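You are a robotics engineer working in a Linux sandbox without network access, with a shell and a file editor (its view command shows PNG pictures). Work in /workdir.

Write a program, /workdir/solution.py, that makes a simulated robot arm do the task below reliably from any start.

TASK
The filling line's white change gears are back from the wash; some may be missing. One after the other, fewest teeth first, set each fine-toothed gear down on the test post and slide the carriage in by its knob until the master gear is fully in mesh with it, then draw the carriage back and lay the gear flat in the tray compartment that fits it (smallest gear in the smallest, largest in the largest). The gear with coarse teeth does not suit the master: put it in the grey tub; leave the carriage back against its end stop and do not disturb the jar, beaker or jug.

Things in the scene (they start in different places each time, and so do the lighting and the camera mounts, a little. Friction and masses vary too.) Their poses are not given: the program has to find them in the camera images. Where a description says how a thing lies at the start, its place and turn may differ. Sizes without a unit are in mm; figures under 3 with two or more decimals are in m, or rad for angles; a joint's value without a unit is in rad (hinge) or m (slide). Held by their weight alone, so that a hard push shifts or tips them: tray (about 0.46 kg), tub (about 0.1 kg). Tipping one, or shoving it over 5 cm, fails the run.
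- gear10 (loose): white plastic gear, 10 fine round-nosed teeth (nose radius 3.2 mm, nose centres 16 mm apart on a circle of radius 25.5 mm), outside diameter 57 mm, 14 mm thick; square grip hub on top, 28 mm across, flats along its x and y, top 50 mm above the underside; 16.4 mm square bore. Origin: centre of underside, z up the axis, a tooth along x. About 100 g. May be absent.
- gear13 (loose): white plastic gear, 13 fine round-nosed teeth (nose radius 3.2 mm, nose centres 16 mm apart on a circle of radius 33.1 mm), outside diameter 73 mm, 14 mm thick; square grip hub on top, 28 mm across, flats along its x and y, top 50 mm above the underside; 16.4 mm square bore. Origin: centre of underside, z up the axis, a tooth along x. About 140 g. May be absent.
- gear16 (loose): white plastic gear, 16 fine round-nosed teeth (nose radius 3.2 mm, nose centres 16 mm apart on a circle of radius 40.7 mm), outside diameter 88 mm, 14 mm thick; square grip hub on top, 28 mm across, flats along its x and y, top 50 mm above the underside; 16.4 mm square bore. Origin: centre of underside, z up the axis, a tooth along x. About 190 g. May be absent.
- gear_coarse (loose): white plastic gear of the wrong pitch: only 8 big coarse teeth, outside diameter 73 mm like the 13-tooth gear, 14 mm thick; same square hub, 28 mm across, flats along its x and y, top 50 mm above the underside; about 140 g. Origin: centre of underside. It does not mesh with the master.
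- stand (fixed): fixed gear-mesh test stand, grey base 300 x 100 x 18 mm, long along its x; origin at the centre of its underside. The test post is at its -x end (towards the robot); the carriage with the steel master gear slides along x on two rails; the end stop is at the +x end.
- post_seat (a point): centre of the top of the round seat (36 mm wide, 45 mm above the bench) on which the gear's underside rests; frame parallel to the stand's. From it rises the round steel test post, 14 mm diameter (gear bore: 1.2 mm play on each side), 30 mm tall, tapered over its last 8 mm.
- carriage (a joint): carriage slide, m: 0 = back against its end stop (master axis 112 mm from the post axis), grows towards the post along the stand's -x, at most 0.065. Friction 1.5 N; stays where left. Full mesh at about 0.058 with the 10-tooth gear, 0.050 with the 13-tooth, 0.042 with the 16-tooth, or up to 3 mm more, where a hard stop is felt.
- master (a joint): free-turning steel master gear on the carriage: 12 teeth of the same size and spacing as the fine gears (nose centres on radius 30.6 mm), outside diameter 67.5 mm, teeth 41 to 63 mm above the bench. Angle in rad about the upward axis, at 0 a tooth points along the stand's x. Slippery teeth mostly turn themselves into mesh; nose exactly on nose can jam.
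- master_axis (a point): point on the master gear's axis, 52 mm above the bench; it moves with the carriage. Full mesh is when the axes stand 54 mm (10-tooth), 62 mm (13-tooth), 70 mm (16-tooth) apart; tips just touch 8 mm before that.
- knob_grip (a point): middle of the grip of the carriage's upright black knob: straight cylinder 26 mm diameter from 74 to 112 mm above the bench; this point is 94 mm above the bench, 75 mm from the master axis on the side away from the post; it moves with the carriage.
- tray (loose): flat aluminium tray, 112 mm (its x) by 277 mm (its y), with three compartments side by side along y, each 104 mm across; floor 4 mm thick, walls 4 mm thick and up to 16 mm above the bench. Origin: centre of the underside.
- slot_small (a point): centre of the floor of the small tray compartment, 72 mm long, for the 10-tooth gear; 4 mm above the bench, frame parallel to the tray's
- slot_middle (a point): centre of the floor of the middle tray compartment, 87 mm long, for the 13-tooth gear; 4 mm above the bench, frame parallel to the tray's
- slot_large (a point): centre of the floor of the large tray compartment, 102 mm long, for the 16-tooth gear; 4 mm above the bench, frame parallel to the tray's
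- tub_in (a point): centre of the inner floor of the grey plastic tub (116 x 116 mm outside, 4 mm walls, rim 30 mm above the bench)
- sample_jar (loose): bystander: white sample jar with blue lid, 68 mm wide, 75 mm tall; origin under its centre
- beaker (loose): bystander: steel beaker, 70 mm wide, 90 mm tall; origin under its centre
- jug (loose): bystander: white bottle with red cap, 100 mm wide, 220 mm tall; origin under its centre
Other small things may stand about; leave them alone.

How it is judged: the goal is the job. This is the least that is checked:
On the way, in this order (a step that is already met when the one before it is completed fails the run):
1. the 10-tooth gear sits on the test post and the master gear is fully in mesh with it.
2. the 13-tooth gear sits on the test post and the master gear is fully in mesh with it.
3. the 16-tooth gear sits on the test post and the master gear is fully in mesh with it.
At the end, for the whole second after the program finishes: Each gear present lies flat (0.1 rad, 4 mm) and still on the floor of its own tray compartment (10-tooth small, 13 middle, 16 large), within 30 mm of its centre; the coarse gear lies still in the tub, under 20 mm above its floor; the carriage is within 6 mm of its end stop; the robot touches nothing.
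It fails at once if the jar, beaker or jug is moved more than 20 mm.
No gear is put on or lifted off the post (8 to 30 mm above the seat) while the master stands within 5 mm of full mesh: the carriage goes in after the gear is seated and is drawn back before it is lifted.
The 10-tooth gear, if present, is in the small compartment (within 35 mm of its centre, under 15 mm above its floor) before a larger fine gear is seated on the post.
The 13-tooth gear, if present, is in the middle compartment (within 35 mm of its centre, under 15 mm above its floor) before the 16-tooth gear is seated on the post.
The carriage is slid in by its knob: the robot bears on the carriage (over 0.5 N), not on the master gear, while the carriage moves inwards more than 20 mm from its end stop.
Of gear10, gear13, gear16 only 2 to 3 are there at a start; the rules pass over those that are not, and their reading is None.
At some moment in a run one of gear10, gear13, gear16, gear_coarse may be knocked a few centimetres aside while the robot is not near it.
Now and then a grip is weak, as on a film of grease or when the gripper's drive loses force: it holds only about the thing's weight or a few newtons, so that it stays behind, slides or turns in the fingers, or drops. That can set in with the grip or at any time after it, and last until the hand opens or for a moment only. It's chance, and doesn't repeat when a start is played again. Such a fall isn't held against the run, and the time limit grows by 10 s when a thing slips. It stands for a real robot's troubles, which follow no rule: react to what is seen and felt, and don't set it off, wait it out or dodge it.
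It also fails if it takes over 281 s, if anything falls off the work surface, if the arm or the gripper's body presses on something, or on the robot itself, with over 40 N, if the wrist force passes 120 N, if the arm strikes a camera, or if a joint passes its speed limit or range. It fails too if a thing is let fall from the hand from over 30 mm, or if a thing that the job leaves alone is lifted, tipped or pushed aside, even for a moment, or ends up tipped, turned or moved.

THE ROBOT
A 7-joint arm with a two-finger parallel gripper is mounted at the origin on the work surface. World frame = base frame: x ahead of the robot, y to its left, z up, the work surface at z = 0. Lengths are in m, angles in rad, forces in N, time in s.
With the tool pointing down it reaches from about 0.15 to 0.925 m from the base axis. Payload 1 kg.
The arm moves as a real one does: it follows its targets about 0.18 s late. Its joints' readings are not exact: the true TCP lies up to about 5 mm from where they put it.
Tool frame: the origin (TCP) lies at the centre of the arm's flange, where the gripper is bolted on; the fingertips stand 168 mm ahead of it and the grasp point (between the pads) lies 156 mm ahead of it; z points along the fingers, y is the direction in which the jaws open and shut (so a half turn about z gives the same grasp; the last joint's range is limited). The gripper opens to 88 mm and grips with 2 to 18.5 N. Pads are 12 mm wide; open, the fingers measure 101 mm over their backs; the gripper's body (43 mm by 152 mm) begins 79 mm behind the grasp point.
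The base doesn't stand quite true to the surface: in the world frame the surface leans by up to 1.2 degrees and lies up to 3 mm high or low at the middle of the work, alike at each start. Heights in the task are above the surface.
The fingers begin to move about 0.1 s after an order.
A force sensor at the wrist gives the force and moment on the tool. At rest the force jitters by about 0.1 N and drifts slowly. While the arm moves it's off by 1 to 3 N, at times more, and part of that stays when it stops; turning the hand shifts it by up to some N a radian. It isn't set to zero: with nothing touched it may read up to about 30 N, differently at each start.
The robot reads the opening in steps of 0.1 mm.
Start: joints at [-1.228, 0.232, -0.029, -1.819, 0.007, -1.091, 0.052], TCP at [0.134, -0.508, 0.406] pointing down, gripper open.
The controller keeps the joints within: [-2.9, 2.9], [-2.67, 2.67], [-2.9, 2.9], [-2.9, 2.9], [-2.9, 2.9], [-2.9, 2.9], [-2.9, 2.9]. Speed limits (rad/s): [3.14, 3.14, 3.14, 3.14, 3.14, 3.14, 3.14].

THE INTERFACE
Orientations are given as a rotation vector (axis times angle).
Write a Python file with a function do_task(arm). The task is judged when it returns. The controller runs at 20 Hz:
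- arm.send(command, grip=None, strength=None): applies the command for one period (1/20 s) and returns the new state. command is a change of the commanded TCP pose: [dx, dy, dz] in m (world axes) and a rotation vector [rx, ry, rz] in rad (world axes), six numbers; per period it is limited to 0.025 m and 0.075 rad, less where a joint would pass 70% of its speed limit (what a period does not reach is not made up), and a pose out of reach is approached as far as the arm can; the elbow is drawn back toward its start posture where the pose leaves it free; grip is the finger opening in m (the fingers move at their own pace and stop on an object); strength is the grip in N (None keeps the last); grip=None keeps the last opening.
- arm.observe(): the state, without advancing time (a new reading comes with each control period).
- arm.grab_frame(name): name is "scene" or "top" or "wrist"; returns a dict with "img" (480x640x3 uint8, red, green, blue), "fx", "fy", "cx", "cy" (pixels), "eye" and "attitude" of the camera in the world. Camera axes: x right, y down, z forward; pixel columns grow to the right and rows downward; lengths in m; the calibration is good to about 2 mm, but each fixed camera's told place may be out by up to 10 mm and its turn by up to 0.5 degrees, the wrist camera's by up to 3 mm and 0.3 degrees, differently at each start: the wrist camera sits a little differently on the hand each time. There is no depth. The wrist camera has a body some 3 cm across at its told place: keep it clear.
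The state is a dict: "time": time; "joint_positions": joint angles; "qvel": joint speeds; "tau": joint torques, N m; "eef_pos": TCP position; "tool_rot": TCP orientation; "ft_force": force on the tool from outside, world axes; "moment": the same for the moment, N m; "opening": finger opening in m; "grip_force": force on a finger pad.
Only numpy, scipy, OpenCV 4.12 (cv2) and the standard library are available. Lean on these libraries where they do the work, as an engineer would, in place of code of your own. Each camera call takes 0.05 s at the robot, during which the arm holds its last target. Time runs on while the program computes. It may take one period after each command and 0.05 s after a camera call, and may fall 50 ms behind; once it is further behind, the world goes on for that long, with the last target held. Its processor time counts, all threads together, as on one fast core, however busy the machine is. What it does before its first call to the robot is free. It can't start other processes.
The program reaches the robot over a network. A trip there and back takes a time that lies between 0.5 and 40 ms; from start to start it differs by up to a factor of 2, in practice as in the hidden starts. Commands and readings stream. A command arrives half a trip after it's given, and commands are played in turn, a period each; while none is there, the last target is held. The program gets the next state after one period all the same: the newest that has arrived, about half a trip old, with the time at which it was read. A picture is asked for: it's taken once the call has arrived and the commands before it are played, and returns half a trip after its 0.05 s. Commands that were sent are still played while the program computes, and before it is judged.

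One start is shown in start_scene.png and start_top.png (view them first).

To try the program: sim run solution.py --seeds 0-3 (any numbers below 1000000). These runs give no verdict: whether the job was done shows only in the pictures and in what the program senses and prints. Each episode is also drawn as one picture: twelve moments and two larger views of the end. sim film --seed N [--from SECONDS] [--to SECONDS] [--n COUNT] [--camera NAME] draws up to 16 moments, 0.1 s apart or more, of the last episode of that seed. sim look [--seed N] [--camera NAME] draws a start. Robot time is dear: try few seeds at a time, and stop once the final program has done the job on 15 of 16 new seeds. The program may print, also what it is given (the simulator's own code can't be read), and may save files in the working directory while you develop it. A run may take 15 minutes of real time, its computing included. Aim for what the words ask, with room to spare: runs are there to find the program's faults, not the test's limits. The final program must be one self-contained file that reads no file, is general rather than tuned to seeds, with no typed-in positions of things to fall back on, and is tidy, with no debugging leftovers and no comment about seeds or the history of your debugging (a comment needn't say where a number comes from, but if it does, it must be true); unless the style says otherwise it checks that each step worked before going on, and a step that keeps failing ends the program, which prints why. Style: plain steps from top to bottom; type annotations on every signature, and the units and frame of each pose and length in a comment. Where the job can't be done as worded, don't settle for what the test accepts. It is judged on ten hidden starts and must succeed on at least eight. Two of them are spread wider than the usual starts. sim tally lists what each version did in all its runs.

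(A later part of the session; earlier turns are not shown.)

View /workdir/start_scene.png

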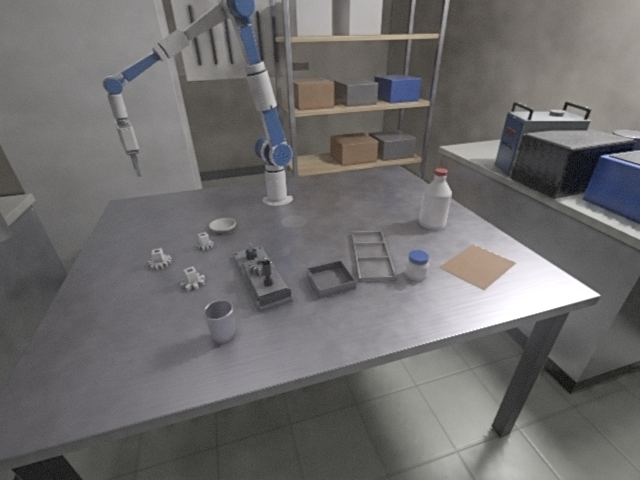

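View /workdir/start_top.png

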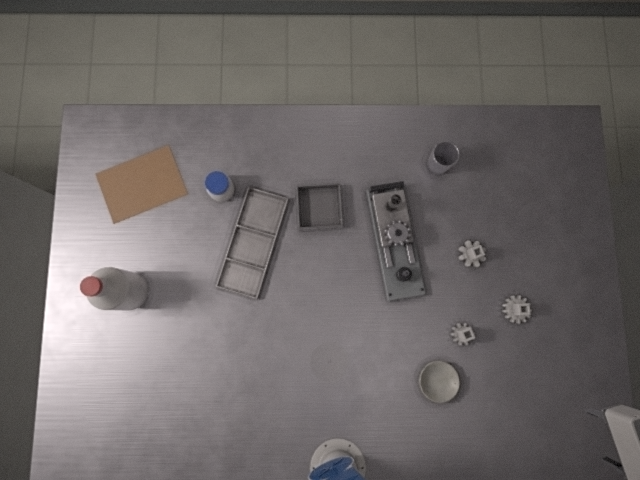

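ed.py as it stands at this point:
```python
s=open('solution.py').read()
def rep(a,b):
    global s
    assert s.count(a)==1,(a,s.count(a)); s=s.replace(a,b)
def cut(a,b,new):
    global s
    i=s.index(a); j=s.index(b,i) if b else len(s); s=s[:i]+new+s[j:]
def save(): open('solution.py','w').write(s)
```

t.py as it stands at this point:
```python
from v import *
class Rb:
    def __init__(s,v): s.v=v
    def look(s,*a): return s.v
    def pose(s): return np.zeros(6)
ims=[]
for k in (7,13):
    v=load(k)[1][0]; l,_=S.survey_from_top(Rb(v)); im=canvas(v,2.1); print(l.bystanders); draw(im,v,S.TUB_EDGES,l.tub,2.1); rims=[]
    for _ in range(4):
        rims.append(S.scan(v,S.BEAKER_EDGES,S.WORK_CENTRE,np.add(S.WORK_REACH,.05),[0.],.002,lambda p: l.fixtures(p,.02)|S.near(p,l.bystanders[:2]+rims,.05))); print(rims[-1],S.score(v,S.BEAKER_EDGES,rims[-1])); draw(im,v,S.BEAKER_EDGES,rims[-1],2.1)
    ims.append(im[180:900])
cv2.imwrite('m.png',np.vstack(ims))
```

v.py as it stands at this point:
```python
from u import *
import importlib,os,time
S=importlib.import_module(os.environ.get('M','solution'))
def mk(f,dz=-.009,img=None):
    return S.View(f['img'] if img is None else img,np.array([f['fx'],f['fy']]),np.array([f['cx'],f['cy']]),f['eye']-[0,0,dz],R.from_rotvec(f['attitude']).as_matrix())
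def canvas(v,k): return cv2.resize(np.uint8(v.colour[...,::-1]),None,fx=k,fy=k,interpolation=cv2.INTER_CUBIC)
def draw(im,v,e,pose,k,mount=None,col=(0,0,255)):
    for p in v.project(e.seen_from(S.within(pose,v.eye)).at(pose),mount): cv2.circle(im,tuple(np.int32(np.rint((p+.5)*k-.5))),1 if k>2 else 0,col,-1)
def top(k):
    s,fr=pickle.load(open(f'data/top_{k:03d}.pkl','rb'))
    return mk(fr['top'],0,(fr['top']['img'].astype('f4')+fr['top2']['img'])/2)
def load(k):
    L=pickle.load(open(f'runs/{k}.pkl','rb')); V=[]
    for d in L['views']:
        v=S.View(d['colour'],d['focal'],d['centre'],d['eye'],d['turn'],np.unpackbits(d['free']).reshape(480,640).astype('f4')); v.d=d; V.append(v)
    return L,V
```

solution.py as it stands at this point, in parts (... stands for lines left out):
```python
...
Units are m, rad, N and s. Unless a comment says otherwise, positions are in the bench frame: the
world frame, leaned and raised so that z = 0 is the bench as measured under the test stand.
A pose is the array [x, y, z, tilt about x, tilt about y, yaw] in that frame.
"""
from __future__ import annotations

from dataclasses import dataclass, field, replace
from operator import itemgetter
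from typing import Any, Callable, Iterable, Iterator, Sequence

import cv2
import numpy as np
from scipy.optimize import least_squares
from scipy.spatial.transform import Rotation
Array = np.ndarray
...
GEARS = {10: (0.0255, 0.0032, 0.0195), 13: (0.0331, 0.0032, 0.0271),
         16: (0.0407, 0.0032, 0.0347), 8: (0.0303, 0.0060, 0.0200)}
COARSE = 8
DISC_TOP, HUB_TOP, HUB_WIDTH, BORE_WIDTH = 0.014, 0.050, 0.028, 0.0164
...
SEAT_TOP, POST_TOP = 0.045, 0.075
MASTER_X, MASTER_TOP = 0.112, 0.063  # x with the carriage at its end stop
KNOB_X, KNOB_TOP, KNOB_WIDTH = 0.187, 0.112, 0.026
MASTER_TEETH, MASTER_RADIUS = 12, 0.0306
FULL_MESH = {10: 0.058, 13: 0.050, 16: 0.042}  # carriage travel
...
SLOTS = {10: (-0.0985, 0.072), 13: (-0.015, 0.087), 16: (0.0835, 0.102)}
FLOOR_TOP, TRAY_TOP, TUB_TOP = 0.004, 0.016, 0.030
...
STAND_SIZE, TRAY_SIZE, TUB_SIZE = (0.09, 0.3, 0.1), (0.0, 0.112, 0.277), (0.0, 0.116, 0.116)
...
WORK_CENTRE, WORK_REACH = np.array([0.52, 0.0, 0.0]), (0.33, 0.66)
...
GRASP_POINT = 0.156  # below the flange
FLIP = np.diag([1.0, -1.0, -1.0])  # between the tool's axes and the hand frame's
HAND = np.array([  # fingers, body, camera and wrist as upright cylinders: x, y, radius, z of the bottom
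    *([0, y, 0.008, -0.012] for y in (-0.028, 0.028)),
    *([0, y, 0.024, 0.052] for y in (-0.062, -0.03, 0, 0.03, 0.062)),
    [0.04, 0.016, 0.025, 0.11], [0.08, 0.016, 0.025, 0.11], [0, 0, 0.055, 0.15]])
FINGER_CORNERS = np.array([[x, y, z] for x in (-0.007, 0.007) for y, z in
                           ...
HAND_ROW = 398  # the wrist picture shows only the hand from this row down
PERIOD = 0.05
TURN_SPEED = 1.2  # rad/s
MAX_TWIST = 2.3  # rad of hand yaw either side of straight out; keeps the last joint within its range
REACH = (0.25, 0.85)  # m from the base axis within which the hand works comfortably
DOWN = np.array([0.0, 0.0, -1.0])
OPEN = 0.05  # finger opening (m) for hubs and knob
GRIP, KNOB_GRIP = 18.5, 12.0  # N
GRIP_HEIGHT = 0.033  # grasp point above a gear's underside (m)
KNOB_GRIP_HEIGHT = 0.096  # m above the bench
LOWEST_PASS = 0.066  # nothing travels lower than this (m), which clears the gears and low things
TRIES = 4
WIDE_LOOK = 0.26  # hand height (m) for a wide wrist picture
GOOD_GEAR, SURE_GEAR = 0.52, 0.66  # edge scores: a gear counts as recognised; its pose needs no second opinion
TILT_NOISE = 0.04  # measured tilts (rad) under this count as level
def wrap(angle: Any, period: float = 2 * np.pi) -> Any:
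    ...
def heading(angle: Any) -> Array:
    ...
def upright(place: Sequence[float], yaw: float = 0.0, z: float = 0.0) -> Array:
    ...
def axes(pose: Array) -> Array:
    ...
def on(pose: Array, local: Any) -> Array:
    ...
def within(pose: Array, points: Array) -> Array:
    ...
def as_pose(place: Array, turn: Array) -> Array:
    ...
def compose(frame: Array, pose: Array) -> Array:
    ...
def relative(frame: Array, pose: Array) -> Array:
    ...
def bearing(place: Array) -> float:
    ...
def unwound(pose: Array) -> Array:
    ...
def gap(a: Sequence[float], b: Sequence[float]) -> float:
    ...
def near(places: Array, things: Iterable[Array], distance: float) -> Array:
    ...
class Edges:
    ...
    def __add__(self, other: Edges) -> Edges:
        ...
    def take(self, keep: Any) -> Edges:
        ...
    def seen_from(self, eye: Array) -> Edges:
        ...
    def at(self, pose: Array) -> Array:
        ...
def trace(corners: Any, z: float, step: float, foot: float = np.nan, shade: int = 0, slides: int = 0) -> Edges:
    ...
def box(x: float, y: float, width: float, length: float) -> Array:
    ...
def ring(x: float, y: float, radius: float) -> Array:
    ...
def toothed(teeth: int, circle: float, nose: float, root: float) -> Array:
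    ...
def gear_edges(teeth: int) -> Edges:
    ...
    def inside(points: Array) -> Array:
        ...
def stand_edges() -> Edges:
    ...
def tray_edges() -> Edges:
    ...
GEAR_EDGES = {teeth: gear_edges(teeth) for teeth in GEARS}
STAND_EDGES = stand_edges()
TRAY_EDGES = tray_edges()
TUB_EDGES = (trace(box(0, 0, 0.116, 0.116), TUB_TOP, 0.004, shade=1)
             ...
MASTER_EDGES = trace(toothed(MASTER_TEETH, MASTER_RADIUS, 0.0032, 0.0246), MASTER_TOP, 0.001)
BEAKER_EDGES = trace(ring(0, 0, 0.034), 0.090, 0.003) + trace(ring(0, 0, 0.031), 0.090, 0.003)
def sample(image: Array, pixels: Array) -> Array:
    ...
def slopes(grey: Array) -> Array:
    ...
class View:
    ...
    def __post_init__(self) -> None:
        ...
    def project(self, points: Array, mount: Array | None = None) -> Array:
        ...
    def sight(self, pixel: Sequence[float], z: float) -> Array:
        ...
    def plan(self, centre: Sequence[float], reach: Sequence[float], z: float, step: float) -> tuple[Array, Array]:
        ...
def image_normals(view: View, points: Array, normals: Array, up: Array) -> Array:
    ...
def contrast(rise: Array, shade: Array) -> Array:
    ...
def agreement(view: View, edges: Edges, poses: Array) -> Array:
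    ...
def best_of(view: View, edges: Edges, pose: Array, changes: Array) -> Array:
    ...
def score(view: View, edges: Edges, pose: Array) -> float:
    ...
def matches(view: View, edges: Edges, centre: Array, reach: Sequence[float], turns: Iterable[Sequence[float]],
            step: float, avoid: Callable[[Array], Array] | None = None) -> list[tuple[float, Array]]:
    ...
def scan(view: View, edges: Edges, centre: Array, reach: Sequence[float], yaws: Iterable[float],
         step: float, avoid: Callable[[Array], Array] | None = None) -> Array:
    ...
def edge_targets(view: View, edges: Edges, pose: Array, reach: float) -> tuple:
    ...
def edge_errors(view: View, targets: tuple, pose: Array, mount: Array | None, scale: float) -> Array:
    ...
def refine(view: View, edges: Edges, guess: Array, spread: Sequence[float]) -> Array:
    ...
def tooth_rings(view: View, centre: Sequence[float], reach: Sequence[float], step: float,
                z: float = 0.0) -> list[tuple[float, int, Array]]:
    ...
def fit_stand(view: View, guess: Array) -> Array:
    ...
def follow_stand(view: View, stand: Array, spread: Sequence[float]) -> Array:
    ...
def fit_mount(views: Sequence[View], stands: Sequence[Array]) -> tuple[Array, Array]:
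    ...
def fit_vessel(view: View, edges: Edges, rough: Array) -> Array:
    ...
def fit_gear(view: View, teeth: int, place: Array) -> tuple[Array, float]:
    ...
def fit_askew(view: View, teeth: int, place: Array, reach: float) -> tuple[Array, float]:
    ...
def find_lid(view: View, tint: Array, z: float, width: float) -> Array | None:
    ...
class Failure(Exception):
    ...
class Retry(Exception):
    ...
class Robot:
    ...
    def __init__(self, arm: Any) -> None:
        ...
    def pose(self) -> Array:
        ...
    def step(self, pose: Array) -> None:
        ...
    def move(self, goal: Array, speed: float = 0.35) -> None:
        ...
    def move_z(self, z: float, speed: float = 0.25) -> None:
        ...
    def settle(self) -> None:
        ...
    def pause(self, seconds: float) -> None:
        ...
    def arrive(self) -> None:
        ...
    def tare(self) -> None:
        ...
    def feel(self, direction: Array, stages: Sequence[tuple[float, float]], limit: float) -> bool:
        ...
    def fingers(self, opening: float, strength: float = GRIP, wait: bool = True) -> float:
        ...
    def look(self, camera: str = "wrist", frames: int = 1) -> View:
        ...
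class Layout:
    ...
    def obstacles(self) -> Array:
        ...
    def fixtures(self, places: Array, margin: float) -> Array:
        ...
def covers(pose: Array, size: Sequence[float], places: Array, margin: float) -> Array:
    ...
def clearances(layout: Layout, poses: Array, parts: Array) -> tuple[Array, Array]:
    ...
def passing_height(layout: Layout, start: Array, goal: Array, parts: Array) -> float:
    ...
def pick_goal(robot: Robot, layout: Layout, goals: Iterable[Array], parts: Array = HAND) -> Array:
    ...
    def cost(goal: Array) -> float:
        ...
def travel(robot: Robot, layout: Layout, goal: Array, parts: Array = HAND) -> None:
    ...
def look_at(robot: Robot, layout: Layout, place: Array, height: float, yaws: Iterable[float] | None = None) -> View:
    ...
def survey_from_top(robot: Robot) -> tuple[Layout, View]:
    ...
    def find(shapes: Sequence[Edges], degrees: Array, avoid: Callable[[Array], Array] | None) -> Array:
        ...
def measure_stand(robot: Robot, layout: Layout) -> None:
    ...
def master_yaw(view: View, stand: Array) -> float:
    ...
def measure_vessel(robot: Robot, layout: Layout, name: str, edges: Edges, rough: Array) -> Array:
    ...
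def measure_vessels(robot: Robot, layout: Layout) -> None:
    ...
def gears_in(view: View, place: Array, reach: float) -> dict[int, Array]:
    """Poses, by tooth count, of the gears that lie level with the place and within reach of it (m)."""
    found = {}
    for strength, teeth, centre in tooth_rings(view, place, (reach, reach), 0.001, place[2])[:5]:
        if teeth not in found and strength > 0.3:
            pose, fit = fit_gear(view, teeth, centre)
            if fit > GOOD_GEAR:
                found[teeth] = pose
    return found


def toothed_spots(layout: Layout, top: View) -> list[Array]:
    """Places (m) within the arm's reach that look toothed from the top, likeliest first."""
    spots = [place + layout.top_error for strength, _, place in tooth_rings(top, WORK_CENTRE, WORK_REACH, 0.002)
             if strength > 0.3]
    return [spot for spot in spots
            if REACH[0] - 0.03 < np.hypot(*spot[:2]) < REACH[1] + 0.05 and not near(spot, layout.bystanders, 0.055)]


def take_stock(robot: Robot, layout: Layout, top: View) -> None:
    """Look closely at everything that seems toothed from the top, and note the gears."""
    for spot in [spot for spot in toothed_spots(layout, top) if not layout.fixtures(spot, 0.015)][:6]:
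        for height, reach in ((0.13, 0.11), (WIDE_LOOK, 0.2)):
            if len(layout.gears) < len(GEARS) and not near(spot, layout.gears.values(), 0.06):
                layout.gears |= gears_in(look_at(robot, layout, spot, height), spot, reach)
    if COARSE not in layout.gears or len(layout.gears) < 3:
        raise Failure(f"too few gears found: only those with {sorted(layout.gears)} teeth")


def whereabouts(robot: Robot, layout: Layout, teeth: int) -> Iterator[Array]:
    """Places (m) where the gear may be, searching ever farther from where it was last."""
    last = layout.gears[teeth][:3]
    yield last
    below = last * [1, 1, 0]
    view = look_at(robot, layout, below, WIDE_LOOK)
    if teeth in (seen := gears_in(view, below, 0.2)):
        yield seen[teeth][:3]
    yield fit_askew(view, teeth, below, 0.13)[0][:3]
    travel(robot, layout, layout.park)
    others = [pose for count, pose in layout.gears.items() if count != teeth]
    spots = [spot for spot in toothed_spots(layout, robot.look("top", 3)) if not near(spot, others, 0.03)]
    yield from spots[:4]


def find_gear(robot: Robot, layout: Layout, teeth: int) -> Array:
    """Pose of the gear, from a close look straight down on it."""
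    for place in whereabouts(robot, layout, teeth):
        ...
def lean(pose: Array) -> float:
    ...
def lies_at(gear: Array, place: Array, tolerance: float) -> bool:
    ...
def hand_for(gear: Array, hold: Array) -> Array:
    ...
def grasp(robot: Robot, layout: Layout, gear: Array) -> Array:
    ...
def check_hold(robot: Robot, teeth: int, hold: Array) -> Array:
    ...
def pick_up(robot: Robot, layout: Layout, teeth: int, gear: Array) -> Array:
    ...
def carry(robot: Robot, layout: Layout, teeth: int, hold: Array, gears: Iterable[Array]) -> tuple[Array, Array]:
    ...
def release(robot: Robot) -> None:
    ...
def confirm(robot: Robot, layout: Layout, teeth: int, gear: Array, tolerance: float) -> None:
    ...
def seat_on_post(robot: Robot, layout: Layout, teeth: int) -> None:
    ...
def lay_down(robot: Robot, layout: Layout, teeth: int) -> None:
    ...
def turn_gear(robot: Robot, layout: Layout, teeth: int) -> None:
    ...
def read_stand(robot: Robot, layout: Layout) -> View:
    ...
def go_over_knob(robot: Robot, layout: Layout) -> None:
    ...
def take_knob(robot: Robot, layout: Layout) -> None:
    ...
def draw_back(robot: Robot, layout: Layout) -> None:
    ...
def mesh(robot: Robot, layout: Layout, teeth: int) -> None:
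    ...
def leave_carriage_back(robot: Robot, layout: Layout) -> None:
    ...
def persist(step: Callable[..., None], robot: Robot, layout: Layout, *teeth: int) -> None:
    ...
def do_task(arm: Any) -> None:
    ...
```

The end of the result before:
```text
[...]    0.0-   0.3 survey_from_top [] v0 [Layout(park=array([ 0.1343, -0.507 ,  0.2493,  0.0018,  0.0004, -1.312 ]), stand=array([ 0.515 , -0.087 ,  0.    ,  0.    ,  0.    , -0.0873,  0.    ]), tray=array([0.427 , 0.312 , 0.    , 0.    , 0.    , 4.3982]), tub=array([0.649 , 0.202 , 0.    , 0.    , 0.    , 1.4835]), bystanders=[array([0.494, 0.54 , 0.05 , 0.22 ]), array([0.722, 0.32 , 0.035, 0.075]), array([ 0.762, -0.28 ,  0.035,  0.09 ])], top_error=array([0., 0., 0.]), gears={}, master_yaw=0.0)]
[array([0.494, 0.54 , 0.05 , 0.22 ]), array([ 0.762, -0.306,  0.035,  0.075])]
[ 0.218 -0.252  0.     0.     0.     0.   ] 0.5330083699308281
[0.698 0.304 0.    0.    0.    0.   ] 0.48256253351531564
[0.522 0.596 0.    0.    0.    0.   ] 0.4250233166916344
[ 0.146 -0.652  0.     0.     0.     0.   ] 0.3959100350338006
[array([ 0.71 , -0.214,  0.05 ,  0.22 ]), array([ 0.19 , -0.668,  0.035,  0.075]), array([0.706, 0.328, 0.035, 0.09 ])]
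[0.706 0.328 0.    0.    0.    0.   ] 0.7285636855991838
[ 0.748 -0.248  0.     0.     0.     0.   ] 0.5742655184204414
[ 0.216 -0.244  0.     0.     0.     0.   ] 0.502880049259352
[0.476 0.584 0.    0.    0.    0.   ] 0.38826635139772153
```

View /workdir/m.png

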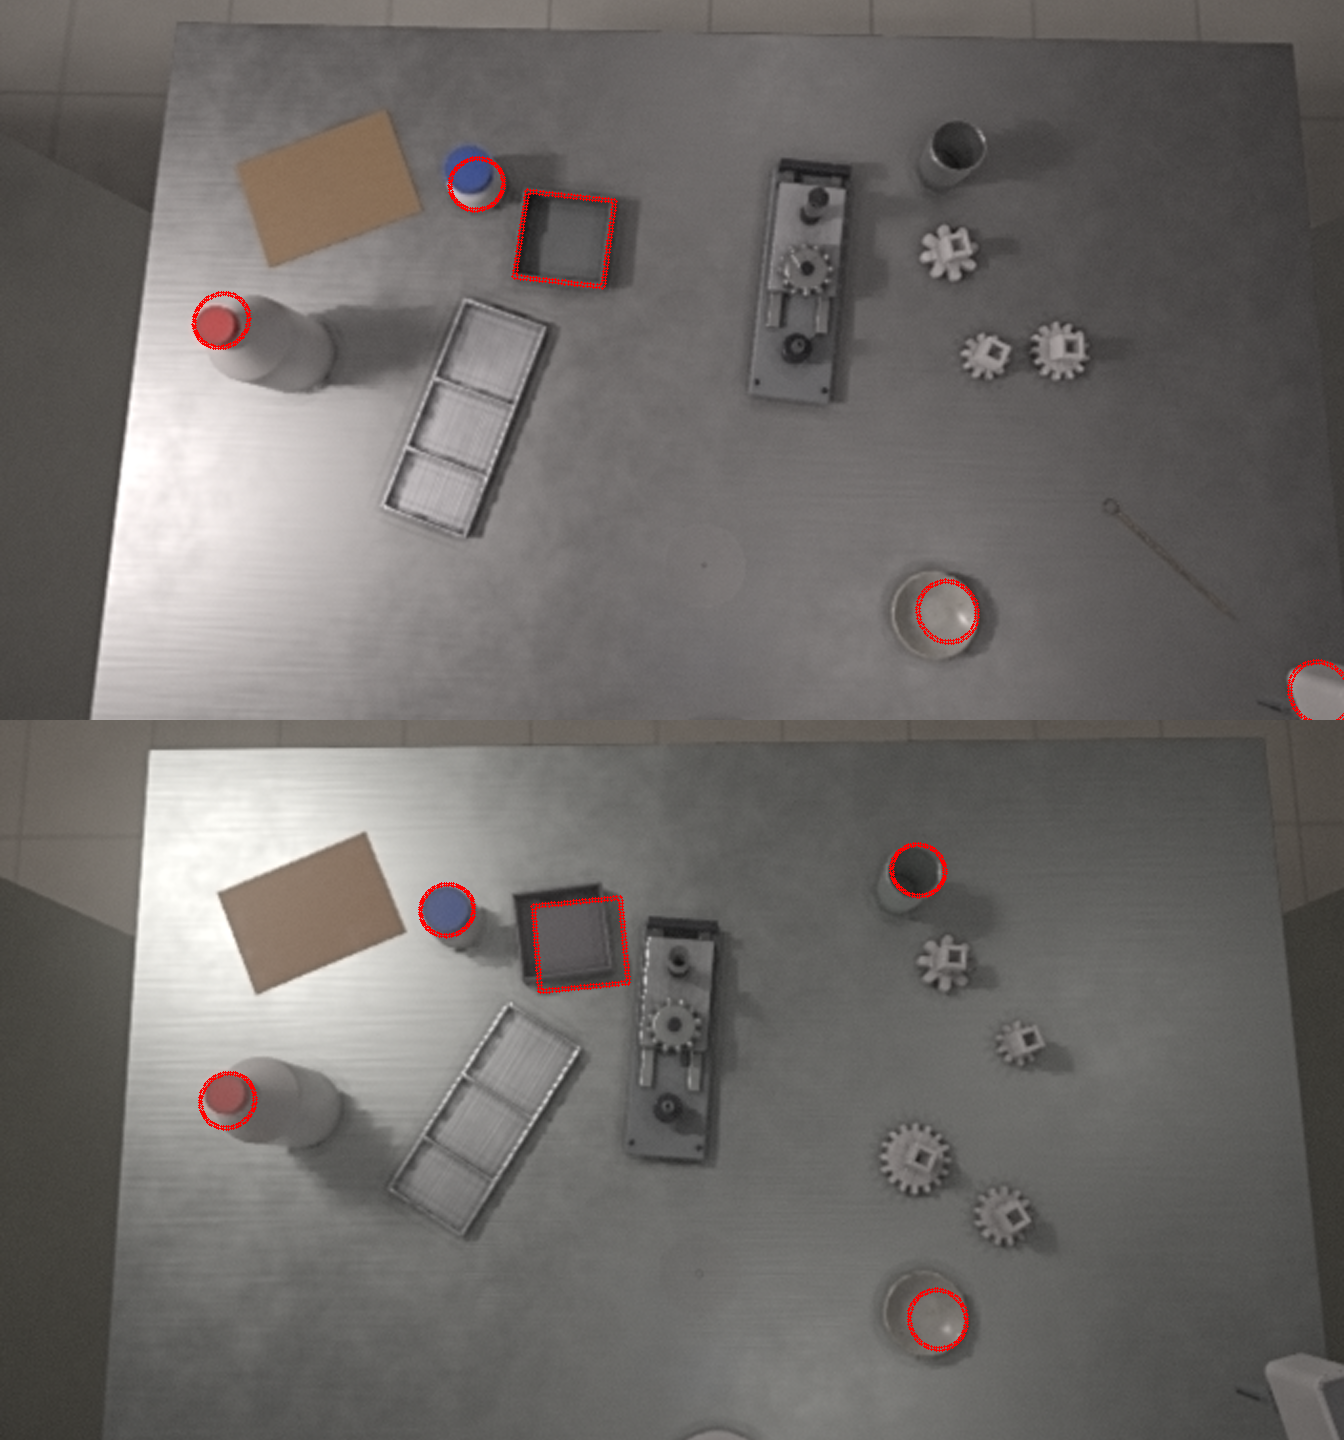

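```bash
cd /workdir; sed -i "s/S.View(d\['colour'\],/S.View(d['colour'].astype('f4'),/" v.py; python3 - <<'E'
from ed import *
cut('def take_stock(','def whereabouts(','''def take_stock(robot: Robot, layout: Layout, top: View) -> None:
    """Look closely at everything that seems toothed from the top, and note the gears.

    A gear counts as missing only after a second top picture, since one may be knocked aside meanwhile.
    """
    visited: list[Array] = []
    for second_round in (False, True):
        if len(layout.gears) == len(GEARS):
            break
        if second_round:
            travel(robot, layout, layout.park)
            top = robot.look("top", 3)
        spots = (spot for spot in toothed_spots(layout, top)
                 if len(layout.gears) < len(GEARS) and not layout.fixtures(spot, 0.015)
                 and not near(spot, layout.gears.values(), 0.05) and not near(spot, visited, 0.025))
        for spot in islice(spots, 6):
            layout.gears |= gears_in(look_at(robot, layout, spot, 0.13), spot, 0.11)
            visited.append(spot)
    if COARSE not in layout.gears or len(layout.gears) < 3:
        raise Failure(f"too few gears found: only those with {sorted(layout.gears)} teeth")


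''')
rep('from operator','from itertools import islice\nfrom operator')
rep('0.001, place[2])[:5]:','0.001, place[2])[:8]:')
save()
E
cat > t.py <<'E'
from v import *
class Rb:
    def __init__(s,v): s.v=v
    def look(s,*a): return s.v
    def pose(s): return np.zeros(6)
for k in range(23):
    L,V=load(k); l,_=S.survey_from_top(Rb(V[0])); print(k,len(l.bystanders),len(L['layout']['gears']),[s[:2].round(2).tolist() for s in S.toothed_spots(l,V[0]) if not l.fixtures(s,.015)][2:])
E
python3 t.py; cat -n solution.py
```

```text
0 3 4 [[0.59, -0.31], [0.54, -0.46]]
1 3 3 [[0.47, -0.31]]
2 3 4 [[0.58, -0.26], [0.55, -0.36], [0.62, 0.58], [0.55, 0.66], [0.56, -0.09], [0.63, -0.15]]
3 3 3 [[0.54, -0.29], [0.51, 0.66]]
4 3 4 [[0.43, -0.28], [0.53, -0.26], [0.58, 0.6]]
5 3 4 [[0.51, -0.33], [0.65, -0.28], [0.62, 0.6], [0.63, 0.54]]
6 3 4 [[0.52, -0.49], [0.5, -0.33], [0.55, -0.3]]
7 3 3 [[0.52, -0.33], [0.56, 0.62]]
8 3 3 [[0.46, -0.17], [0.58, -0.37]]
9 3 3 [[0.46, -0.2], [0.49, 0.61]]
10 3 3 [[0.36, -0.41]]
11 3 4 [[0.46, -0.43], [0.36, -0.32], [0.5, -0.29], [0.4, 0.65], [0.53, -0.24], [0.44, -0.18], [0.46, 0.66]]
12 3 4 [[0.51, -0.41], [0.4, -0.35]]
13 3 4 [[0.65, -0.3], [0.54, -0.38], [0.35, -0.29]]
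14 3 4 [[0.48, -0.31], [0.57, -0.37]]
15 3 3 [[0.37, -0.23]]
16 3 3 [[0.57, -0.32], [0.55, 0.66], [0.43, -0.37]]
17 3 3 [[0.32, -0.25], [0.49, -0.34], [0.43, -0.25]]
18 3 3 [[0.53, -0.29], [0.62, 0.58], [0.56, 0.62]]
19 3 3 [[0.55, -0.36]]
20 3 3 [[0.45, -0.34]]
21 3 3 [[0.53, -0.38]]
22 3 4 [[0.4, -0.18], [0.34, -0.44]]
     1	"""Mesh-test the fine change gears on the stand, sort them into the tray, bin the coarse gear.
     2	
     3	Units are m, rad, N and s. Unless a comment says otherwise, positions are in the bench frame: the
     4	world frame, leaned and raised so that z = 0 is the bench as measured under the test stand.
     5	A pose is the array [x, y, z, tilt about x, tilt about y, yaw] in that frame.
     6	"""
     7	from __future__ import annotations
     8	
     9	from dataclasses import dataclass, field, replace
    10	from itertools import islice
    11	from operator import itemgetter
    12	from typing import Any, Callable, Iterable, Iterator, Sequence
    13	
    14	import cv2
    15	import numpy as np
    16	from scipy.optimize import least_squares
    17	from scipy.spatial.transform import Rotation
    18	
    19	Array = np.ndarray
    20	cv2.setNumThreads(1)
    21	
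    22	# Gears, m in the gear's frame. Tooth count -> (radius of the nose centres, nose radius, root radius).
    23	GEARS = {10: (0.0255, 0.0032, 0.0195), 13: (0.0331, 0.0032, 0.0271),
    24	         16: (0.0407, 0.0032, 0.0347), 8: (0.0303, 0.0060, 0.0200)}
    25	COARSE = 8
    26	DISC_TOP, HUB_TOP, HUB_WIDTH, BORE_WIDTH = 0.014, 0.050, 0.028, 0.0164
    27	
    28	# Stand, m in the stand's axes with the origin on the bench under the post.
    29	SEAT_TOP, POST_TOP = 0.045, 0.075
    30	MASTER_X, MASTER_TOP = 0.112, 0.063  # x with the carriage at its end stop
    31	KNOB_X, KNOB_TOP, KNOB_WIDTH = 0.187, 0.112, 0.026
    32	MASTER_TEETH, MASTER_RADIUS = 12, 0.0306
    33	FULL_MESH = {10: 0.058, 13: 0.050, 16: 0.042}  # carriage travel
    34	
    35	# Tray and tub, m in their own frames. Tooth count -> (centre along y, length) of its compartment.
    36	SLOTS = {10: (-0.0985, 0.072), 13: (-0.015, 0.087), 16: (0.0835, 0.102)}
    37	FLOOR_TOP, TRAY_TOP, TUB_TOP = 0.004, 0.016, 0.030
    38	
    39	# Footprints, m in each thing's own frame: centre along x, size along x, size along y.
    40	STAND_SIZE, TRAY_SIZE, TUB_SIZE = (0.09, 0.3, 0.1), (0.0, 0.112, 0.277), (0.0, 0.116, 0.116)
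    41	
    42	# The part of the bench that is searched: its middle and how far it runs along x and y from there (m).
    43	WORK_CENTRE, WORK_REACH = np.array([0.52, 0.0, 0.0]), (0.33, 0.66)
    44	
    45	# The hand, m in the hand frame: origin at the grasp point, z up the fingers, x towards the wrist camera.
    46	GRASP_POINT = 0.156  # below the flange
    47	FLIP = np.diag([1.0, -1.0, -1.0])  # between the tool's axes and the hand frame's
    48	HAND = np.array([  # fingers, body, camera and wrist as upright cylinders: x, y, radius, z of the bottom
    49	    *([0, y, 0.008, -0.012] for y in (-0.028, 0.028)),
    50	    *([0, y, 0.024, 0.052] for y in (-0.062, -0.03, 0, 0.03, 0.062)),
    51	    [0.04, 0.016, 0.025, 0.11], [0.08, 0.016, 0.025, 0.11], [0, 0, 0.055, 0.15]])
    52	FINGER_CORNERS = np.array([[x, y, z] for x in (-0.007, 0.007) for y, z in
    53	                           ((0.0, -0.013), (0.007, -0.013), (0.0, 0.05), (0.013, 0.05))])  # y from the pad
    54	HAND_ROW = 398  # the wrist picture shows only the hand from this row down
    55	
    56	PERIOD = 0.05
    57	TURN_SPEED = 1.2  # rad/s
    58	MAX_TWIST = 2.3  # rad of hand yaw either side of straight out; keeps the last joint within its range
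    59	REACH = (0.25, 0.85)  # m from the base axis within which the hand works comfortably
    60	DOWN = np.array([0.0, 0.0, -1.0])
    61	OPEN = 0.05  # finger opening (m) for hubs and knob
    62	GRIP, KNOB_GRIP = 18.5, 12.0  # N
    63	GRIP_HEIGHT = 0.033  # grasp point above a gear's underside (m)
    64	KNOB_GRIP_HEIGHT = 0.096  # m above the bench
    65	LOWEST_PASS = 0.066  # nothing travels lower than this (m), which clears the gears and low things
    66	TRIES = 4
    67	WIDE_LOOK = 0.26  # hand height (m) for a wide wrist picture
    68	GOOD_GEAR, SURE_GEAR = 0.52, 0.66  # edge scores: a gear counts as recognised; its pose needs no second opinion
    69	TILT_NOISE = 0.04  # measured tilts (rad) under this count as level
    70	
    71	
    72	# ---------------------------------------------------------------- geometry
    73	
    74	def wrap(angle: Any, period: float = 2 * np.pi) -> Any:
    75	    """The angle (rad) brought into +-period/2."""
    76	    return (angle + period / 2) % period - period / 2
    77	
    78	
    79	def heading(angle: Any) -> Array:
    80	    """Horizontal unit vector(s) at the angle (rad) from x."""
    81	    return np.stack([np.cos(angle), np.sin(angle), np.zeros_like(angle)], -1)
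    82	
    83	
    84	def upright(place: Sequence[float], yaw: float = 0.0, z: float = 0.0) -> Array:
    85	    """The untilted pose over the place (m)."""
    86	    return np.array([place[0], place[1], z, 0.0, 0.0, yaw])
    87	
    88	
    89	def axes(pose: Array) -> Array:
    90	    """Rotation matrix of a pose, or one for each of several."""
    91	    tilt = Rotation.from_rotvec(pose[..., 3:6] * [1, 1, 0])
    92	    return (tilt * Rotation.from_rotvec(pose[..., 3:6] * [0, 0, 1])).as_matrix()
    93	
    94	
    95	def on(pose: Array, local: Any) -> Array:
    96	    """Points (m) of the posed thing's own frame, in the bench frame."""
    97	    return np.asarray(local) @ axes(pose).T + pose[:3]
    98	
    99	
   100	def within(pose: Array, points: Array) -> Array:
   101	    """Points (m) of the bench frame, in the posed thing's own frame."""
   102	    return (points - pose[:3]) @ axes(pose)
   103	
   104	
   105	def as_pose(place: Array, turn: Array) -> Array:
   106	    """The pose with this place (m) and rotation matrix, or one for each of several."""
   107	    tilt = np.cross([0, 0, 1], turn[..., 2])
   108	    tilt /= np.sinc(np.arctan2(np.linalg.norm(tilt, axis=-1), turn[..., 2, 2]) / np.pi)[..., None]
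   109	    level = Rotation.from_rotvec(-tilt).as_matrix() @ turn
   110	    return np.concatenate([place, tilt[..., :2], np.arctan2(level[..., 1, :1], level[..., 0, :1])], -1)
   111	
   112	
   113	def compose(frame: Array, pose: Array) -> Array:
   114	    """One or several poses given in the posed frame, in that frame's parent."""
   115	    return as_pose(on(frame, pose[..., :3]), axes(frame) @ axes(pose))
   116	
   117	
   118	def relative(frame: Array, pose: Array) -> Array:
   119	    """The pose as seen in the posed frame."""
   120	    return as_pose(within(frame, pose[:3]), axes(frame).T @ axes(pose))
   121	
   122	
   123	def bearing(place: Array) -> float:
   124	    """Direction (rad) of the place from the robot's base."""
   125	    return float(np.arctan2(place[1], place[0]))
   126	
   127	
   128	def unwound(pose: Array) -> Array:
   129	    """The hand pose with its yaw within half a turn of straight out from the base."""
   130	    return np.r_[pose[:5], bearing(pose) + wrap(pose[5] - bearing(pose))]
   131	
   132	
   133	def gap(a: Sequence[float], b: Sequence[float]) -> float:
   134	    """Horizontal distance (m)."""
   135	    return float(np.hypot(a[0] - b[0], a[1] - b[1]))
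   136	
   137	
   138	def near(places: Array, things: Iterable[Array], distance: float) -> Array:
   139	    """Which places lie within the horizontal distance of any of the things (all m)."""
   140	    centres = np.array([thing[:2] for thing in things]).reshape(-1, 2)
   141	    return (np.linalg.norm(places[..., None, :2] - centres, axis=-1) < distance).any(-1)
   142	
   143	
   144	# ---------------------------------------------------------------- edge models
   145	
   146	@dataclass
   147	class Edges:
   148	    """Points along the top edges of a thing's walls (m, in the thing's own frame)."""
   149	    points: Array
   150	    normals: Array  # horizontal, pointing off the top face
   151	    foot: Array  # z of the wall's lower edge, NaN where that is not used
   152	    shade: Array  # +1: the top face is usually brighter than what is next to it, -1: darker, 0: unknown
   153	    slides: Array  # 1 for points that move with the carriage
   154	    hides: Callable[[Array], Array] | None = None  # which of some points lie inside the thing
   155	
   156	    def __add__(self, other: Edges) -> Edges:
   157	        names = ("points", "normals", "foot", "shade", "slides")
   158	        return Edges(*(np.concatenate([getattr(self, n), getattr(other, n)]) for n in names))
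   159	
   160	    def take(self, keep: Any) -> Edges:
   161	        return Edges(self.points[keep], self.normals[keep], self.foot[keep], self.shade[keep],
   162	                     self.slides[keep], self.hides)
   163	
   164	    def seen_from(self, eye: Array) -> Edges:
   165	        """The upper and lower edges in sight of the eye (m, in the thing's own frame)."""
   166	        facing = np.sum((eye - self.points) * self.normals, 1) > 0
   167	        lower = self.take(facing & np.isfinite(self.foot))
   168	        lower.points[:, 2] = lower.foot
   169	        edges = self + lower
   170	        if self.hides is None:
   171	            return edges
   172	        rays = eye - edges.points
   173	        rays /= np.linalg.norm(rays, axis=1, keepdims=True)
   174	        path = edges.points + 0.0003 * edges.normals + np.arange(0.003, 0.065, 0.004)[:, None, None] * rays
   175	        return edges.take(~self.hides(path).any(0))
   176	
   177	    def at(self, pose: Array) -> Array:
   178	        """The points in the bench frame; a seventh number in the pose is the carriage's travel."""
   179	        travel = pose[6] if len(pose) > 6 else 0.0
   180	        return on(pose, self.points - np.outer(self.slides, [travel, 0, 0]))
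   181	
   182	
   183	def trace(corners: Any, z: float, step: float, foot: float = np.nan, shade: int = 0, slides: int = 0) -> Edges:
   184	    """Edge along a line of xy corners (m) at height z, with the top face on its left."""
   185	    corners = np.asarray(corners, float)
   186	    sides = np.diff(corners, axis=0)
   187	    lengths = np.linalg.norm(sides, axis=1)
   188	    ends = np.r_[0, np.cumsum(lengths)]
   189	    count = max(2, round(ends[-1] / step))
   190	    along = (np.arange(count) + 0.5) * ends[-1] / count
   191	    side = np.searchsorted(ends, along) - 1
   192	    direction = sides[side] / lengths[side, None]
   193	    xy = corners[side] + direction * (along - ends[side])[:, None]
   194	    ones = np.ones(count)
   195	    return Edges(np.c_[xy, z * ones], np.c_[direction[:, 1], -direction[:, 0], 0 * ones],
   196	                 foot * ones, shade * ones, slides * ones)
   197	
   198	
   199	def box(x: float, y: float, width: float, length: float) -> Array:
   200	    """Corners (m) of a rectangle centred at x, y, anticlockwise."""
   201	    return np.array([[1, 1], [-1, 1], [-1, -1], [1, -1], [1, 1]]) * [width / 2, length / 2] + [x, y]
   202	
   203	
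   204	def ring(x: float, y: float, radius: float) -> Array:
   205	    """Corners (m) of a circle centred at x, y, anticlockwise."""
   206	    return radius * heading(np.linspace(0, 2 * np.pi, 61))[:, :2] + [x, y]
   207	
   208	
   209	def toothed(teeth: int, circle: float, nose: float, root: float) -> Array:
   210	    """Corners (m) of a gear's outline with a tooth along x, anticlockwise."""
   211	    base = np.sqrt(root ** 2 - nose ** 2)
   212	    tip = nose * heading(np.linspace(-np.pi / 2, np.pi / 2, 9))[:, :2] + [circle, 0]
   213	    tooth = np.vstack([[base, -nose], tip, [base, nose]]) @ [1, 1j]
   214	    outline = np.outer(np.exp(2j * np.pi * np.arange(teeth) / teeth), tooth).ravel()
   215	    outline = np.r_[outline, outline[0]]
   216	    return np.c_[outline.real, outline.imag]
   217	
   218	
   219	def gear_edges(teeth: int) -> Edges:
   220	    """Teeth, hub and bore of a gear."""
   221	    circle, nose, root = GEARS[teeth]
   222	
   223	    def inside(points: Array) -> Array:
   224	        x, y, z = np.moveaxis(points, -1, 0)
   225	        radius, angle = np.hypot(x, y), wrap(np.arctan2(y, x), 2 * np.pi / teeth)
   226	        to_tooth = np.hypot(np.maximum(radius * np.cos(angle) - circle, 0), radius * np.sin(angle))
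   227	        disc = ((radius < root) | (to_tooth < nose)) & (z < DISC_TOP)
   228	        return (z > 0) & (disc | (np.maximum(abs(x), abs(y)) < HUB_WIDTH / 2) & (z < HUB_TOP))
   229	
   230	    edges = (trace(toothed(teeth, circle, nose, root), DISC_TOP, 0.002, foot=0.0, shade=1)
   231	             + trace(box(0, 0, HUB_WIDTH, HUB_WIDTH), HUB_TOP, 0.002, shade=1)
   232	             + trace(box(0, 0, BORE_WIDTH, BORE_WIDTH)[::-1], HUB_TOP, 0.001, shade=1))
   233	    edges.hides = inside
   234	    return edges
   235	
   236	
   237	def stand_edges() -> Edges:
   238	    """Base, screws, seat, rails, carriage plate, the master gear's cap, and the knob."""
   239	    plate = [[0.0875, -0.028], [0.0875, -0.0417], [0.2266, -0.0417], [0.2266, 0.0417], [0.0875, 0.0417], [0.0875, 0.028]]
   240	    edges = (trace([[0.2, 0.0498], [-0.0595, 0.0498], [-0.0595, -0.0498], [0.2, -0.0498]], 0.0172, 0.008)
   241	             + trace(ring(0, 0, 0.0183), SEAT_TOP, 0.003, shade=-1)
   242	             + trace(plate, 0.0368, 0.004, shade=1, slides=1)
   243	             + trace(ring(MASTER_X, 0, 0.0091), 0.0664, 0.0015, shade=-1, slides=1)
   244	             + trace(ring(KNOB_X, 0, 0.0125), 0.1126, 0.003, shade=-1, slides=1))
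   245	    for side in (-1, 1):
   246	        y = side * 0.030
   247	        edges += trace([[0.07, y + 0.0072], [0.025, y + 0.0072], [0.025, y - 0.0072], [0.07, y - 0.0072]],
   248	                       0.0258, 0.003, shade=1)
   249	        edges += trace(ring(-0.045, side * 0.042, 0.0044), 0.0206, 0.002, shade=-1)
   250	    return edges
   251	
   252	
   253	def tray_edges() -> Edges:
   254	    """Rim and compartments of the tray."""
   255	    edges = trace(box(0, 0, *TRAY_SIZE[1:]), TRAY_TOP, 0.005, shade=1)
   256	    for y, length in SLOTS.values():
   257	        edges += trace(box(0, y, 0.104, length)[::-1], TRAY_TOP, 0.005, shade=1)
   258	    return edges
   259	
   260	
   261	GEAR_EDGES = {teeth: gear_edges(teeth) for teeth in GEARS}
< truncated lines 285-885 >
...  862	    others = [pose for count, pose in layout.gears.items() if count != teeth]
   863	    spots = [spot for spot in toothed_spots(layout, robot.look("top", 3)) if not near(spot, others, 0.03)]
   864	    yield from spots[:4]
   865	
   866	
   867	def find_gear(robot: Robot, layout: Layout, teeth: int) -> Array:
   868	    """Pose of the gear, from a close look straight down on it."""
   869	    for place in whereabouts(robot, layout, teeth):
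   870	        for _ in range(2):
   871	            view = look_at(robot, layout, place, place[2] + 0.10)
   872	            pose = gears_in(view, place, 0.09).get(teeth)
   873	            if pose is None or score(view, GEAR_EDGES[teeth], pose) < SURE_GEAR:
   874	                pose, fit = fit_askew(view, teeth, place, 0.05)
   875	                if fit < GOOD_GEAR:
   876	                    break
   877	            layout.gears[teeth] = pose
   878	            if gap(pose, place) < 0.03:
   879	                return pose
   880	            place = pose[:3]
   881	    raise Failure(f"the {teeth}-tooth gear is not to be found with its hub up")
   882	
   883	
   884	# ---------------------------------------------------------------- handling gears
   885	
   886	def lean(pose: Array) -> float:
   887	    """How far (rad) the pose is tilted."""
   888	    return float(np.hypot(pose[3], pose[4]))
   889	
   890	
   891	def lies_at(gear: Array, place: Array, tolerance: float) -> bool:
   892	    """Whether the gear lies flat at about the place's height and within the tolerance (m) of it."""
   893	    return gap(gear, place) < tolerance and abs(gear[2] - place[2]) < 0.007 and lean(gear) < 0.07
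   894	
   895	
   896	def hand_for(gear: Array, hold: Array) -> Array:
   897	    """The hand pose that brings the gear to this pose; hold is the gear's pose in the hand frame."""
   898	    if lean(hold) < TILT_NOISE:
   899	        hold = hold * [1, 1, 1, 0, 0, 1]
   900	    return unwound(compose(gear, relative(hold, np.zeros(6))))
   901	
   902	
   903	def grasp(robot: Robot, layout: Layout, gear: Array) -> Array:
   904	    """Close on the hub of the gear at this pose; returns the gear's pose in the hand frame."""
   905	    if lean(gear) < TILT_NOISE:
   906	        gear = gear * [1, 1, 1, 0, 0, 1]
   907	    axis = axes(gear)[:, 2]
   908	    goal = pick_goal(robot, layout, (compose(gear, upright((0, 0), quarter * np.pi / 2, GRIP_HEIGHT))
   909	                                     for quarter in range(4)))
   910	    travel(robot, layout, goal + np.r_[0.038 * axis, 0, 0, 0])
   911	    robot.tare()
   912	    if robot.feel(-axis, [(0.038, 0.045)], 7.0):
   913	        raise Retry("the fingers struck something on the way down")
   914	    if abs(robot.fingers(0.0) - HUB_WIDTH) > 0.003:
   915	        raise Retry("the fingers did not close on the hub")
   916	    robot.carrying = True
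   917	    hold = relative(robot.pose(), gear)
   918	    return np.r_[hold[0], 0.0, hold[2], 0.0, 0.0, np.pi / 2 * round(hold[5] / (np.pi / 2))]
   919	
   920	
   921	def check_hold(robot: Robot, teeth: int, hold: Array) -> Array:
   922	    """The gear's pose in the hand frame, measured anew; it may have slid or swung between the pads."""
   923	    view, edges, hand = robot.look(), GEAR_EDGES[teeth], robot.pose()
   924	    pose = refine(view, edges, compose(hand, hold), [0.002, 0.002, 0.002, 0.01, 0.01, 0.01])
   925	    fit = score(view, edges, pose)
   926	    hanging = np.array([upright((x, 0), hold[5], z) for x in np.arange(-0.004, 0.0041, 0.002)
   927	                        for z in np.arange(-0.062, -0.024, 0.002)])
   928	    trials = []
   929	    for swing in np.arange(-0.3, 0.31, 0.075):
   930	        poses = compose(compose(hand, np.array([0, 0, 0, 0, swing, 0])), hanging)
   931	        fits = agreement(view, edges, poses)
   932	        trials.append((fits.max(), poses[fits.argmax()]))
   933	    slipped = refine(view, edges, max(trials, key=itemgetter(0))[1], [0.002, 0.002, 0.002, 0.04, 0.04, 0.04])
   934	    if score(view, edges, slipped) > fit + 0.03:
   935	        pose, fit = slipped, score(view, edges, slipped)
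   936	    if fit < 0.38:
   937	        raise Retry("the gear does not hang in the fingers as it should")
   938	    return relative(hand, pose)
   939	
   940	
   941	def pick_up(robot: Robot, layout: Layout, teeth: int, gear: Array) -> Array:
   942	    """Lift the gear that lies at this pose; returns its pose in the hand frame."""
   943	    gripped = grasp(robot, layout, gear)
   944	    robot.move_z(robot.target[2] + 0.042, 0.08)
   945	    hold = check_hold(robot, teeth, gripped)
   946	    if hold[2] < gripped[2] - 0.005:
   947	        raise Retry("the gear is sliding in the fingers")
   948	    return hold
   949	
   950	
   951	def carry(robot: Robot, layout: Layout, teeth: int, hold: Array, gears: Iterable[Array]) -> tuple[Array, Array]:
   952	    """Bring the held gear to the handiest of these poses; returns that pose and the gear's in the hand frame."""
   953	    parts, gears = np.vstack([HAND, [hold[0], hold[1], sum(GEARS[teeth][:2]), hold[2]]]), list(gears)
   954	    goal = pick_goal(robot, layout, (hand_for(gear, hold) for gear in gears), parts)
   955	    try:
   956	        travel(robot, layout, goal, parts)
   957	        hold = check_hold(robot, teeth, hold)
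   958	    finally:
   959	        layout.gears[teeth] = upright(robot.pose())
   960	    gear = upright(gears[0], compose(goal, hold)[5], gears[0][2])
   961	    robot.move(hand_for(gear, hold))
   962	    robot.tare()
   963	    return gear, hold
   964	
   965	
   966	def release(robot: Robot) -> None:
   967	    """Let go and draw the fingers back clear of the hub or knob."""
   968	    robot.fingers(OPEN)
   969	    robot.move(np.r_[on(robot.target, [0, 0, 0.045]), robot.target[3:]], 0.25)
   970	
   971	
   972	def confirm(robot: Robot, layout: Layout, teeth: int, gear: Array, tolerance: float) -> None:
   973	    """Check that the gear just let go of lies flat, within the tolerance (m) of this pose."""
   974	    layout.gears[teeth] = gear
   975	    view, edges = robot.look(), GEAR_EDGES[teeth]
   976	    pose = refine(view, edges, gear, [0.003, 0.003, 0.003, 0.03, 0.03, 0.05])
   977	    if score(view, edges, pose) < GOOD_GEAR or not lies_at(pose, gear, tolerance):
   978	        if not lies_at(find_gear(robot, layout, teeth), gear, tolerance):
   979	            raise Retry("the gear does not lie where it was put")
   980	
   981	
   982	def seat_on_post(robot: Robot, layout: Layout, teeth: int) -> None:
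   983	    """Put the gear on the post, turned so that its teeth face the master's gaps."""
   984	    if layout.stand[6] > FULL_MESH[teeth] - 0.018:
   985	        draw_back(robot, layout)
   986	    stand, gear = layout.stand, find_gear(robot, layout, teeth)
   987	    if lies_at(gear, upright(stand, z=SEAT_TOP), 0.004):
   988	        return
   989	    hold = pick_up(robot, layout, teeth, gear)
   990	    master_phase = (layout.master_yaw - stand[5] - np.pi) * MASTER_TEETH / (2 * np.pi)  # in teeth
   991	    yaws = stand[5] + 2 * np.pi / teeth * (np.arange(teeth) + 0.5 - master_phase)
   992	    for aim in ((0, 0), (0, 0), (0.003, 0), (-0.003, 0), (0, 0.003), (0, -0.003)):
   993	        gear, hold = carry(robot, layout, teeth, hold, (upright(stand[:2] + aim, y, POST_TOP + 0.015) for y in yaws))
   994	        depth = gear[2] - SEAT_TOP
   995	        layout.gears[teeth] = seated = upright(stand, gear[5], SEAT_TOP)
   996	        robot.feel(DOWN, [(0.011, 0.04), (0.023, 0.025), (depth - 0.003, 0.045), (depth + 0.005, 0.012)], 7.0)
   997	        if compose(robot.pose(), hold)[2] < SEAT_TOP + 0.012:
   998	            release(robot)
   999	            return confirm(robot, layout, teeth, seated, 0.004)
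  1000	    raise Failure(f"the {teeth}-tooth gear will not go down the post")
  1001	
  1002	
  1003	def lay_down(robot: Robot, layout: Layout, teeth: int) -> None:
  1004	    """See to it that the gear lies in its compartment, or the coarse one in the tub."""
  1005	    gear = find_gear(robot, layout, teeth)
  1006	    vessel, y, rim = (layout.tub, 0.0, TUB_TOP) if teeth == COARSE else (layout.tray, SLOTS[teeth][0], TRAY_TOP)
  1007	    place = on(vessel, [0, y, FLOOR_TOP])
  1008	    if lies_at(gear, place, 0.02):
  1009	        return
  1010	    hold = pick_up(robot, layout, teeth, gear)
  1011	    depth = rim + 0.012 - FLOOR_TOP
  1012	    gear, _ = carry(robot, layout, teeth, hold,
  1013	                    (upright(place, yaw, place[2] + depth) for yaw in np.radians(np.arange(0, 360, 10))))
  1014	    robot.feel(DOWN, [(depth - 0.005, 0.04), (depth + 0.010, 0.015)], 3.0)
  1015	    release(robot)
  1016	    confirm(robot, layout, teeth, upright(place, gear[5], place[2]), 0.02)
  1017	
  1018	
  1019	def turn_gear(robot: Robot, layout: Layout, teeth: int) -> None:
  1020	    """Turn the gear on the post by half a tooth."""
  1021	    grasp(robot, layout, find_gear(robot, layout, teeth))
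  1022	    turn = np.copysign(np.pi / teeth, bearing(robot.target) - robot.target[5])
  1023	    robot.move(robot.target + [0, 0, 0, 0, 0, turn])
  1024	    robot.settle()
  1025	    release(robot)
  1026	
  1027	
  1028	# ---------------------------------------------------------------- the carriage
  1029	
  1030	def read_stand(robot: Robot, layout: Layout) -> View:
  1031	    """Bring the carriage's travel up to date with a wrist picture from where the hand is."""
  1032	    view = robot.look()
  1033	    stand = follow_stand(view, layout.stand, [0.0007, 0.0007, 0.0003, 0.001, 0.001, 0.001, 0.002])
  1034	    if score(view, STAND_EDGES, stand) < 0.35:
  1035	        raise Retry("the stand does not show clearly")
  1036	    layout.stand = np.r_[layout.stand[:6], stand[6]]
  1037	    return view
  1038	
  1039	
  1040	def go_over_knob(robot: Robot, layout: Layout) -> None:
  1041	    """Hover over the knob with the jaws along the slide, and read the carriage's travel."""
  1042	    knob = on(layout.stand, [KNOB_X - layout.stand[6], 0, 0])
  1043	    travel(robot, layout, pick_goal(robot, layout, (upright(knob, layout.stand[5] + turn, KNOB_TOP + 0.028)
  1044	                                                    for turn in (-np.pi / 2, np.pi / 2))))
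  1045	    read_stand(robot, layout)
  1046	
  1047	
  1048	def take_knob(robot: Robot, layout: Layout) -> None:
  1049	    """Close the fingers on the knob, one before it and one behind, unless they hold it already."""
  1050	    if abs(robot.state["opening"] - KNOB_WIDTH) < 0.004:
  1051	        return
  1052	    go_over_knob(robot, layout)
  1053	    robot.tare()
  1054	    robot.move(upright(on(layout.stand, [KNOB_X - layout.stand[6], 0, 0]), robot.target[5], robot.target[2]))
  1055	    if robot.feel(DOWN, [(robot.target[2] - KNOB_GRIP_HEIGHT, 0.05)], 7.0):
  1056	        raise Retry("the fingers struck the knob")
  1057	    if abs(robot.fingers(0.0, KNOB_GRIP) - KNOB_WIDTH) > 0.004:
  1058	        raise Retry("the fingers did not close on the knob")
  1059	
  1060	
  1061	def draw_back(robot: Robot, layout: Layout) -> None:
  1062	    """Slide the carriage against its end stop and let go of the knob."""
  1063	    take_knob(robot, layout)
  1064	    distance = layout.stand[6]
  1065	    robot.feel(heading(layout.stand[5]), [(distance - 0.003, 0.05), (distance + 0.012, 0.012)], 6.0)
  1066	    release(robot)
  1067	    view = read_stand(robot, layout)
  1068	    if layout.stand[6] > 0.003:
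  1069	        raise Retry("the carriage did not reach its end stop")
  1070	    layout.master_yaw = master_yaw(view, layout.stand)
  1071	
  1072	
  1073	def mesh(robot: Robot, layout: Layout, teeth: int) -> None:
  1074	    """Slide the master gear into full mesh with the gear on the post, up to the hard stop."""
  1075	    take_knob(robot, layout)
  1076	    distance = FULL_MESH[teeth] - layout.stand[6]
  1077	    stopped = robot.feel(-heading(layout.stand[5]), [(distance - 0.010, 0.05), (distance + 0.012, 0.012)], 7.0)
  1078	    robot.pause(0.5)
  1079	    read_stand(robot, layout)
  1080	    if not stopped:
  1081	        raise Retry("no hard stop was felt")
  1082	    if layout.stand[6] < FULL_MESH[teeth] - 0.001:
  1083	        draw_back(robot, layout)
  1084	        turn_gear(robot, layout, teeth)
  1085	        raise Retry("the teeth jammed nose on nose")
  1086	    print(f"{teeth}-tooth gear in full mesh, carriage at {layout.stand[6] * 1000:.1f} mm")
  1087	
  1088	
  1089	def leave_carriage_back(robot: Robot, layout: Layout) -> None:
  1090	    """See to it that the carriage stands against its end stop."""
  1091	    go_over_knob(robot, layout)
  1092	    if layout.stand[6] > 0.003:
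  1093	        draw_back(robot, layout)
  1094	
  1095	
  1096	# ---------------------------------------------------------------- the job
  1097	
  1098	def persist(step: Callable[..., None], robot: Robot, layout: Layout, *teeth: int) -> None:
  1099	    """Carry out the step; when it does not work, set down what is held, let go and start it again."""
  1100	    for _ in range(TRIES):
  1101	        try:
  1102	            return step(robot, layout, *teeth)
  1103	        except Retry as trouble:
  1104	            print(f"{robot.state['time']:.0f} s, {step.__name__}: {trouble}")
  1105	        if robot.carrying:
  1106	            robot.carrying = False
  1107	            robot.tare()
  1108	            robot.feel(DOWN, [(robot.target[2] - 0.025, 0.03)], 4.0)
  1109	        release(robot)
  1110	        if step is lay_down:
  1111	            measure_vessels(robot, layout)
  1112	    raise Failure(f"{step.__name__} did not work in {TRIES} tries")
  1113	
  1114	
  1115	def do_task(arm: Any) -> None:
  1116	    """Do the whole job, or print why it cannot be finished."""
  1117	    robot = Robot(arm)
  1118	    try:
  1119	        robot.fingers(OPEN, wait=False)
  1120	        layout, top = survey_from_top(robot)
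  1121	        measure_stand(robot, layout)
  1122	        measure_vessels(robot, layout)
  1123	        take_stock(robot, layout, top)
  1124	        fine = sorted(set(layout.gears) - {COARSE})
  1125	        print(f"fine gears present: {fine}")
  1126	
  1127	        for teeth in fine:
  1128	            persist(seat_on_post, robot, layout, teeth)
  1129	            persist(mesh, robot, layout, teeth)
  1130	            persist(draw_back, robot, layout)
  1131	            persist(lay_down, robot, layout, teeth)
  1132	        persist(lay_down, robot, layout, COARSE)
  1133	
  1134	        # Last round: whatever is no longer where it was left is put right.
  1135	        for teeth in (*fine, COARSE):
  1136	            persist(lay_down, robot, layout, teeth)
  1137	        persist(leave_carriage_back, robot, layout)
  1138	        print("done: every gear was seen in its place and the carriage at its end stop")
  1139	    except Failure as reason:
  1140	        print(f"stopped: {reason}")
```

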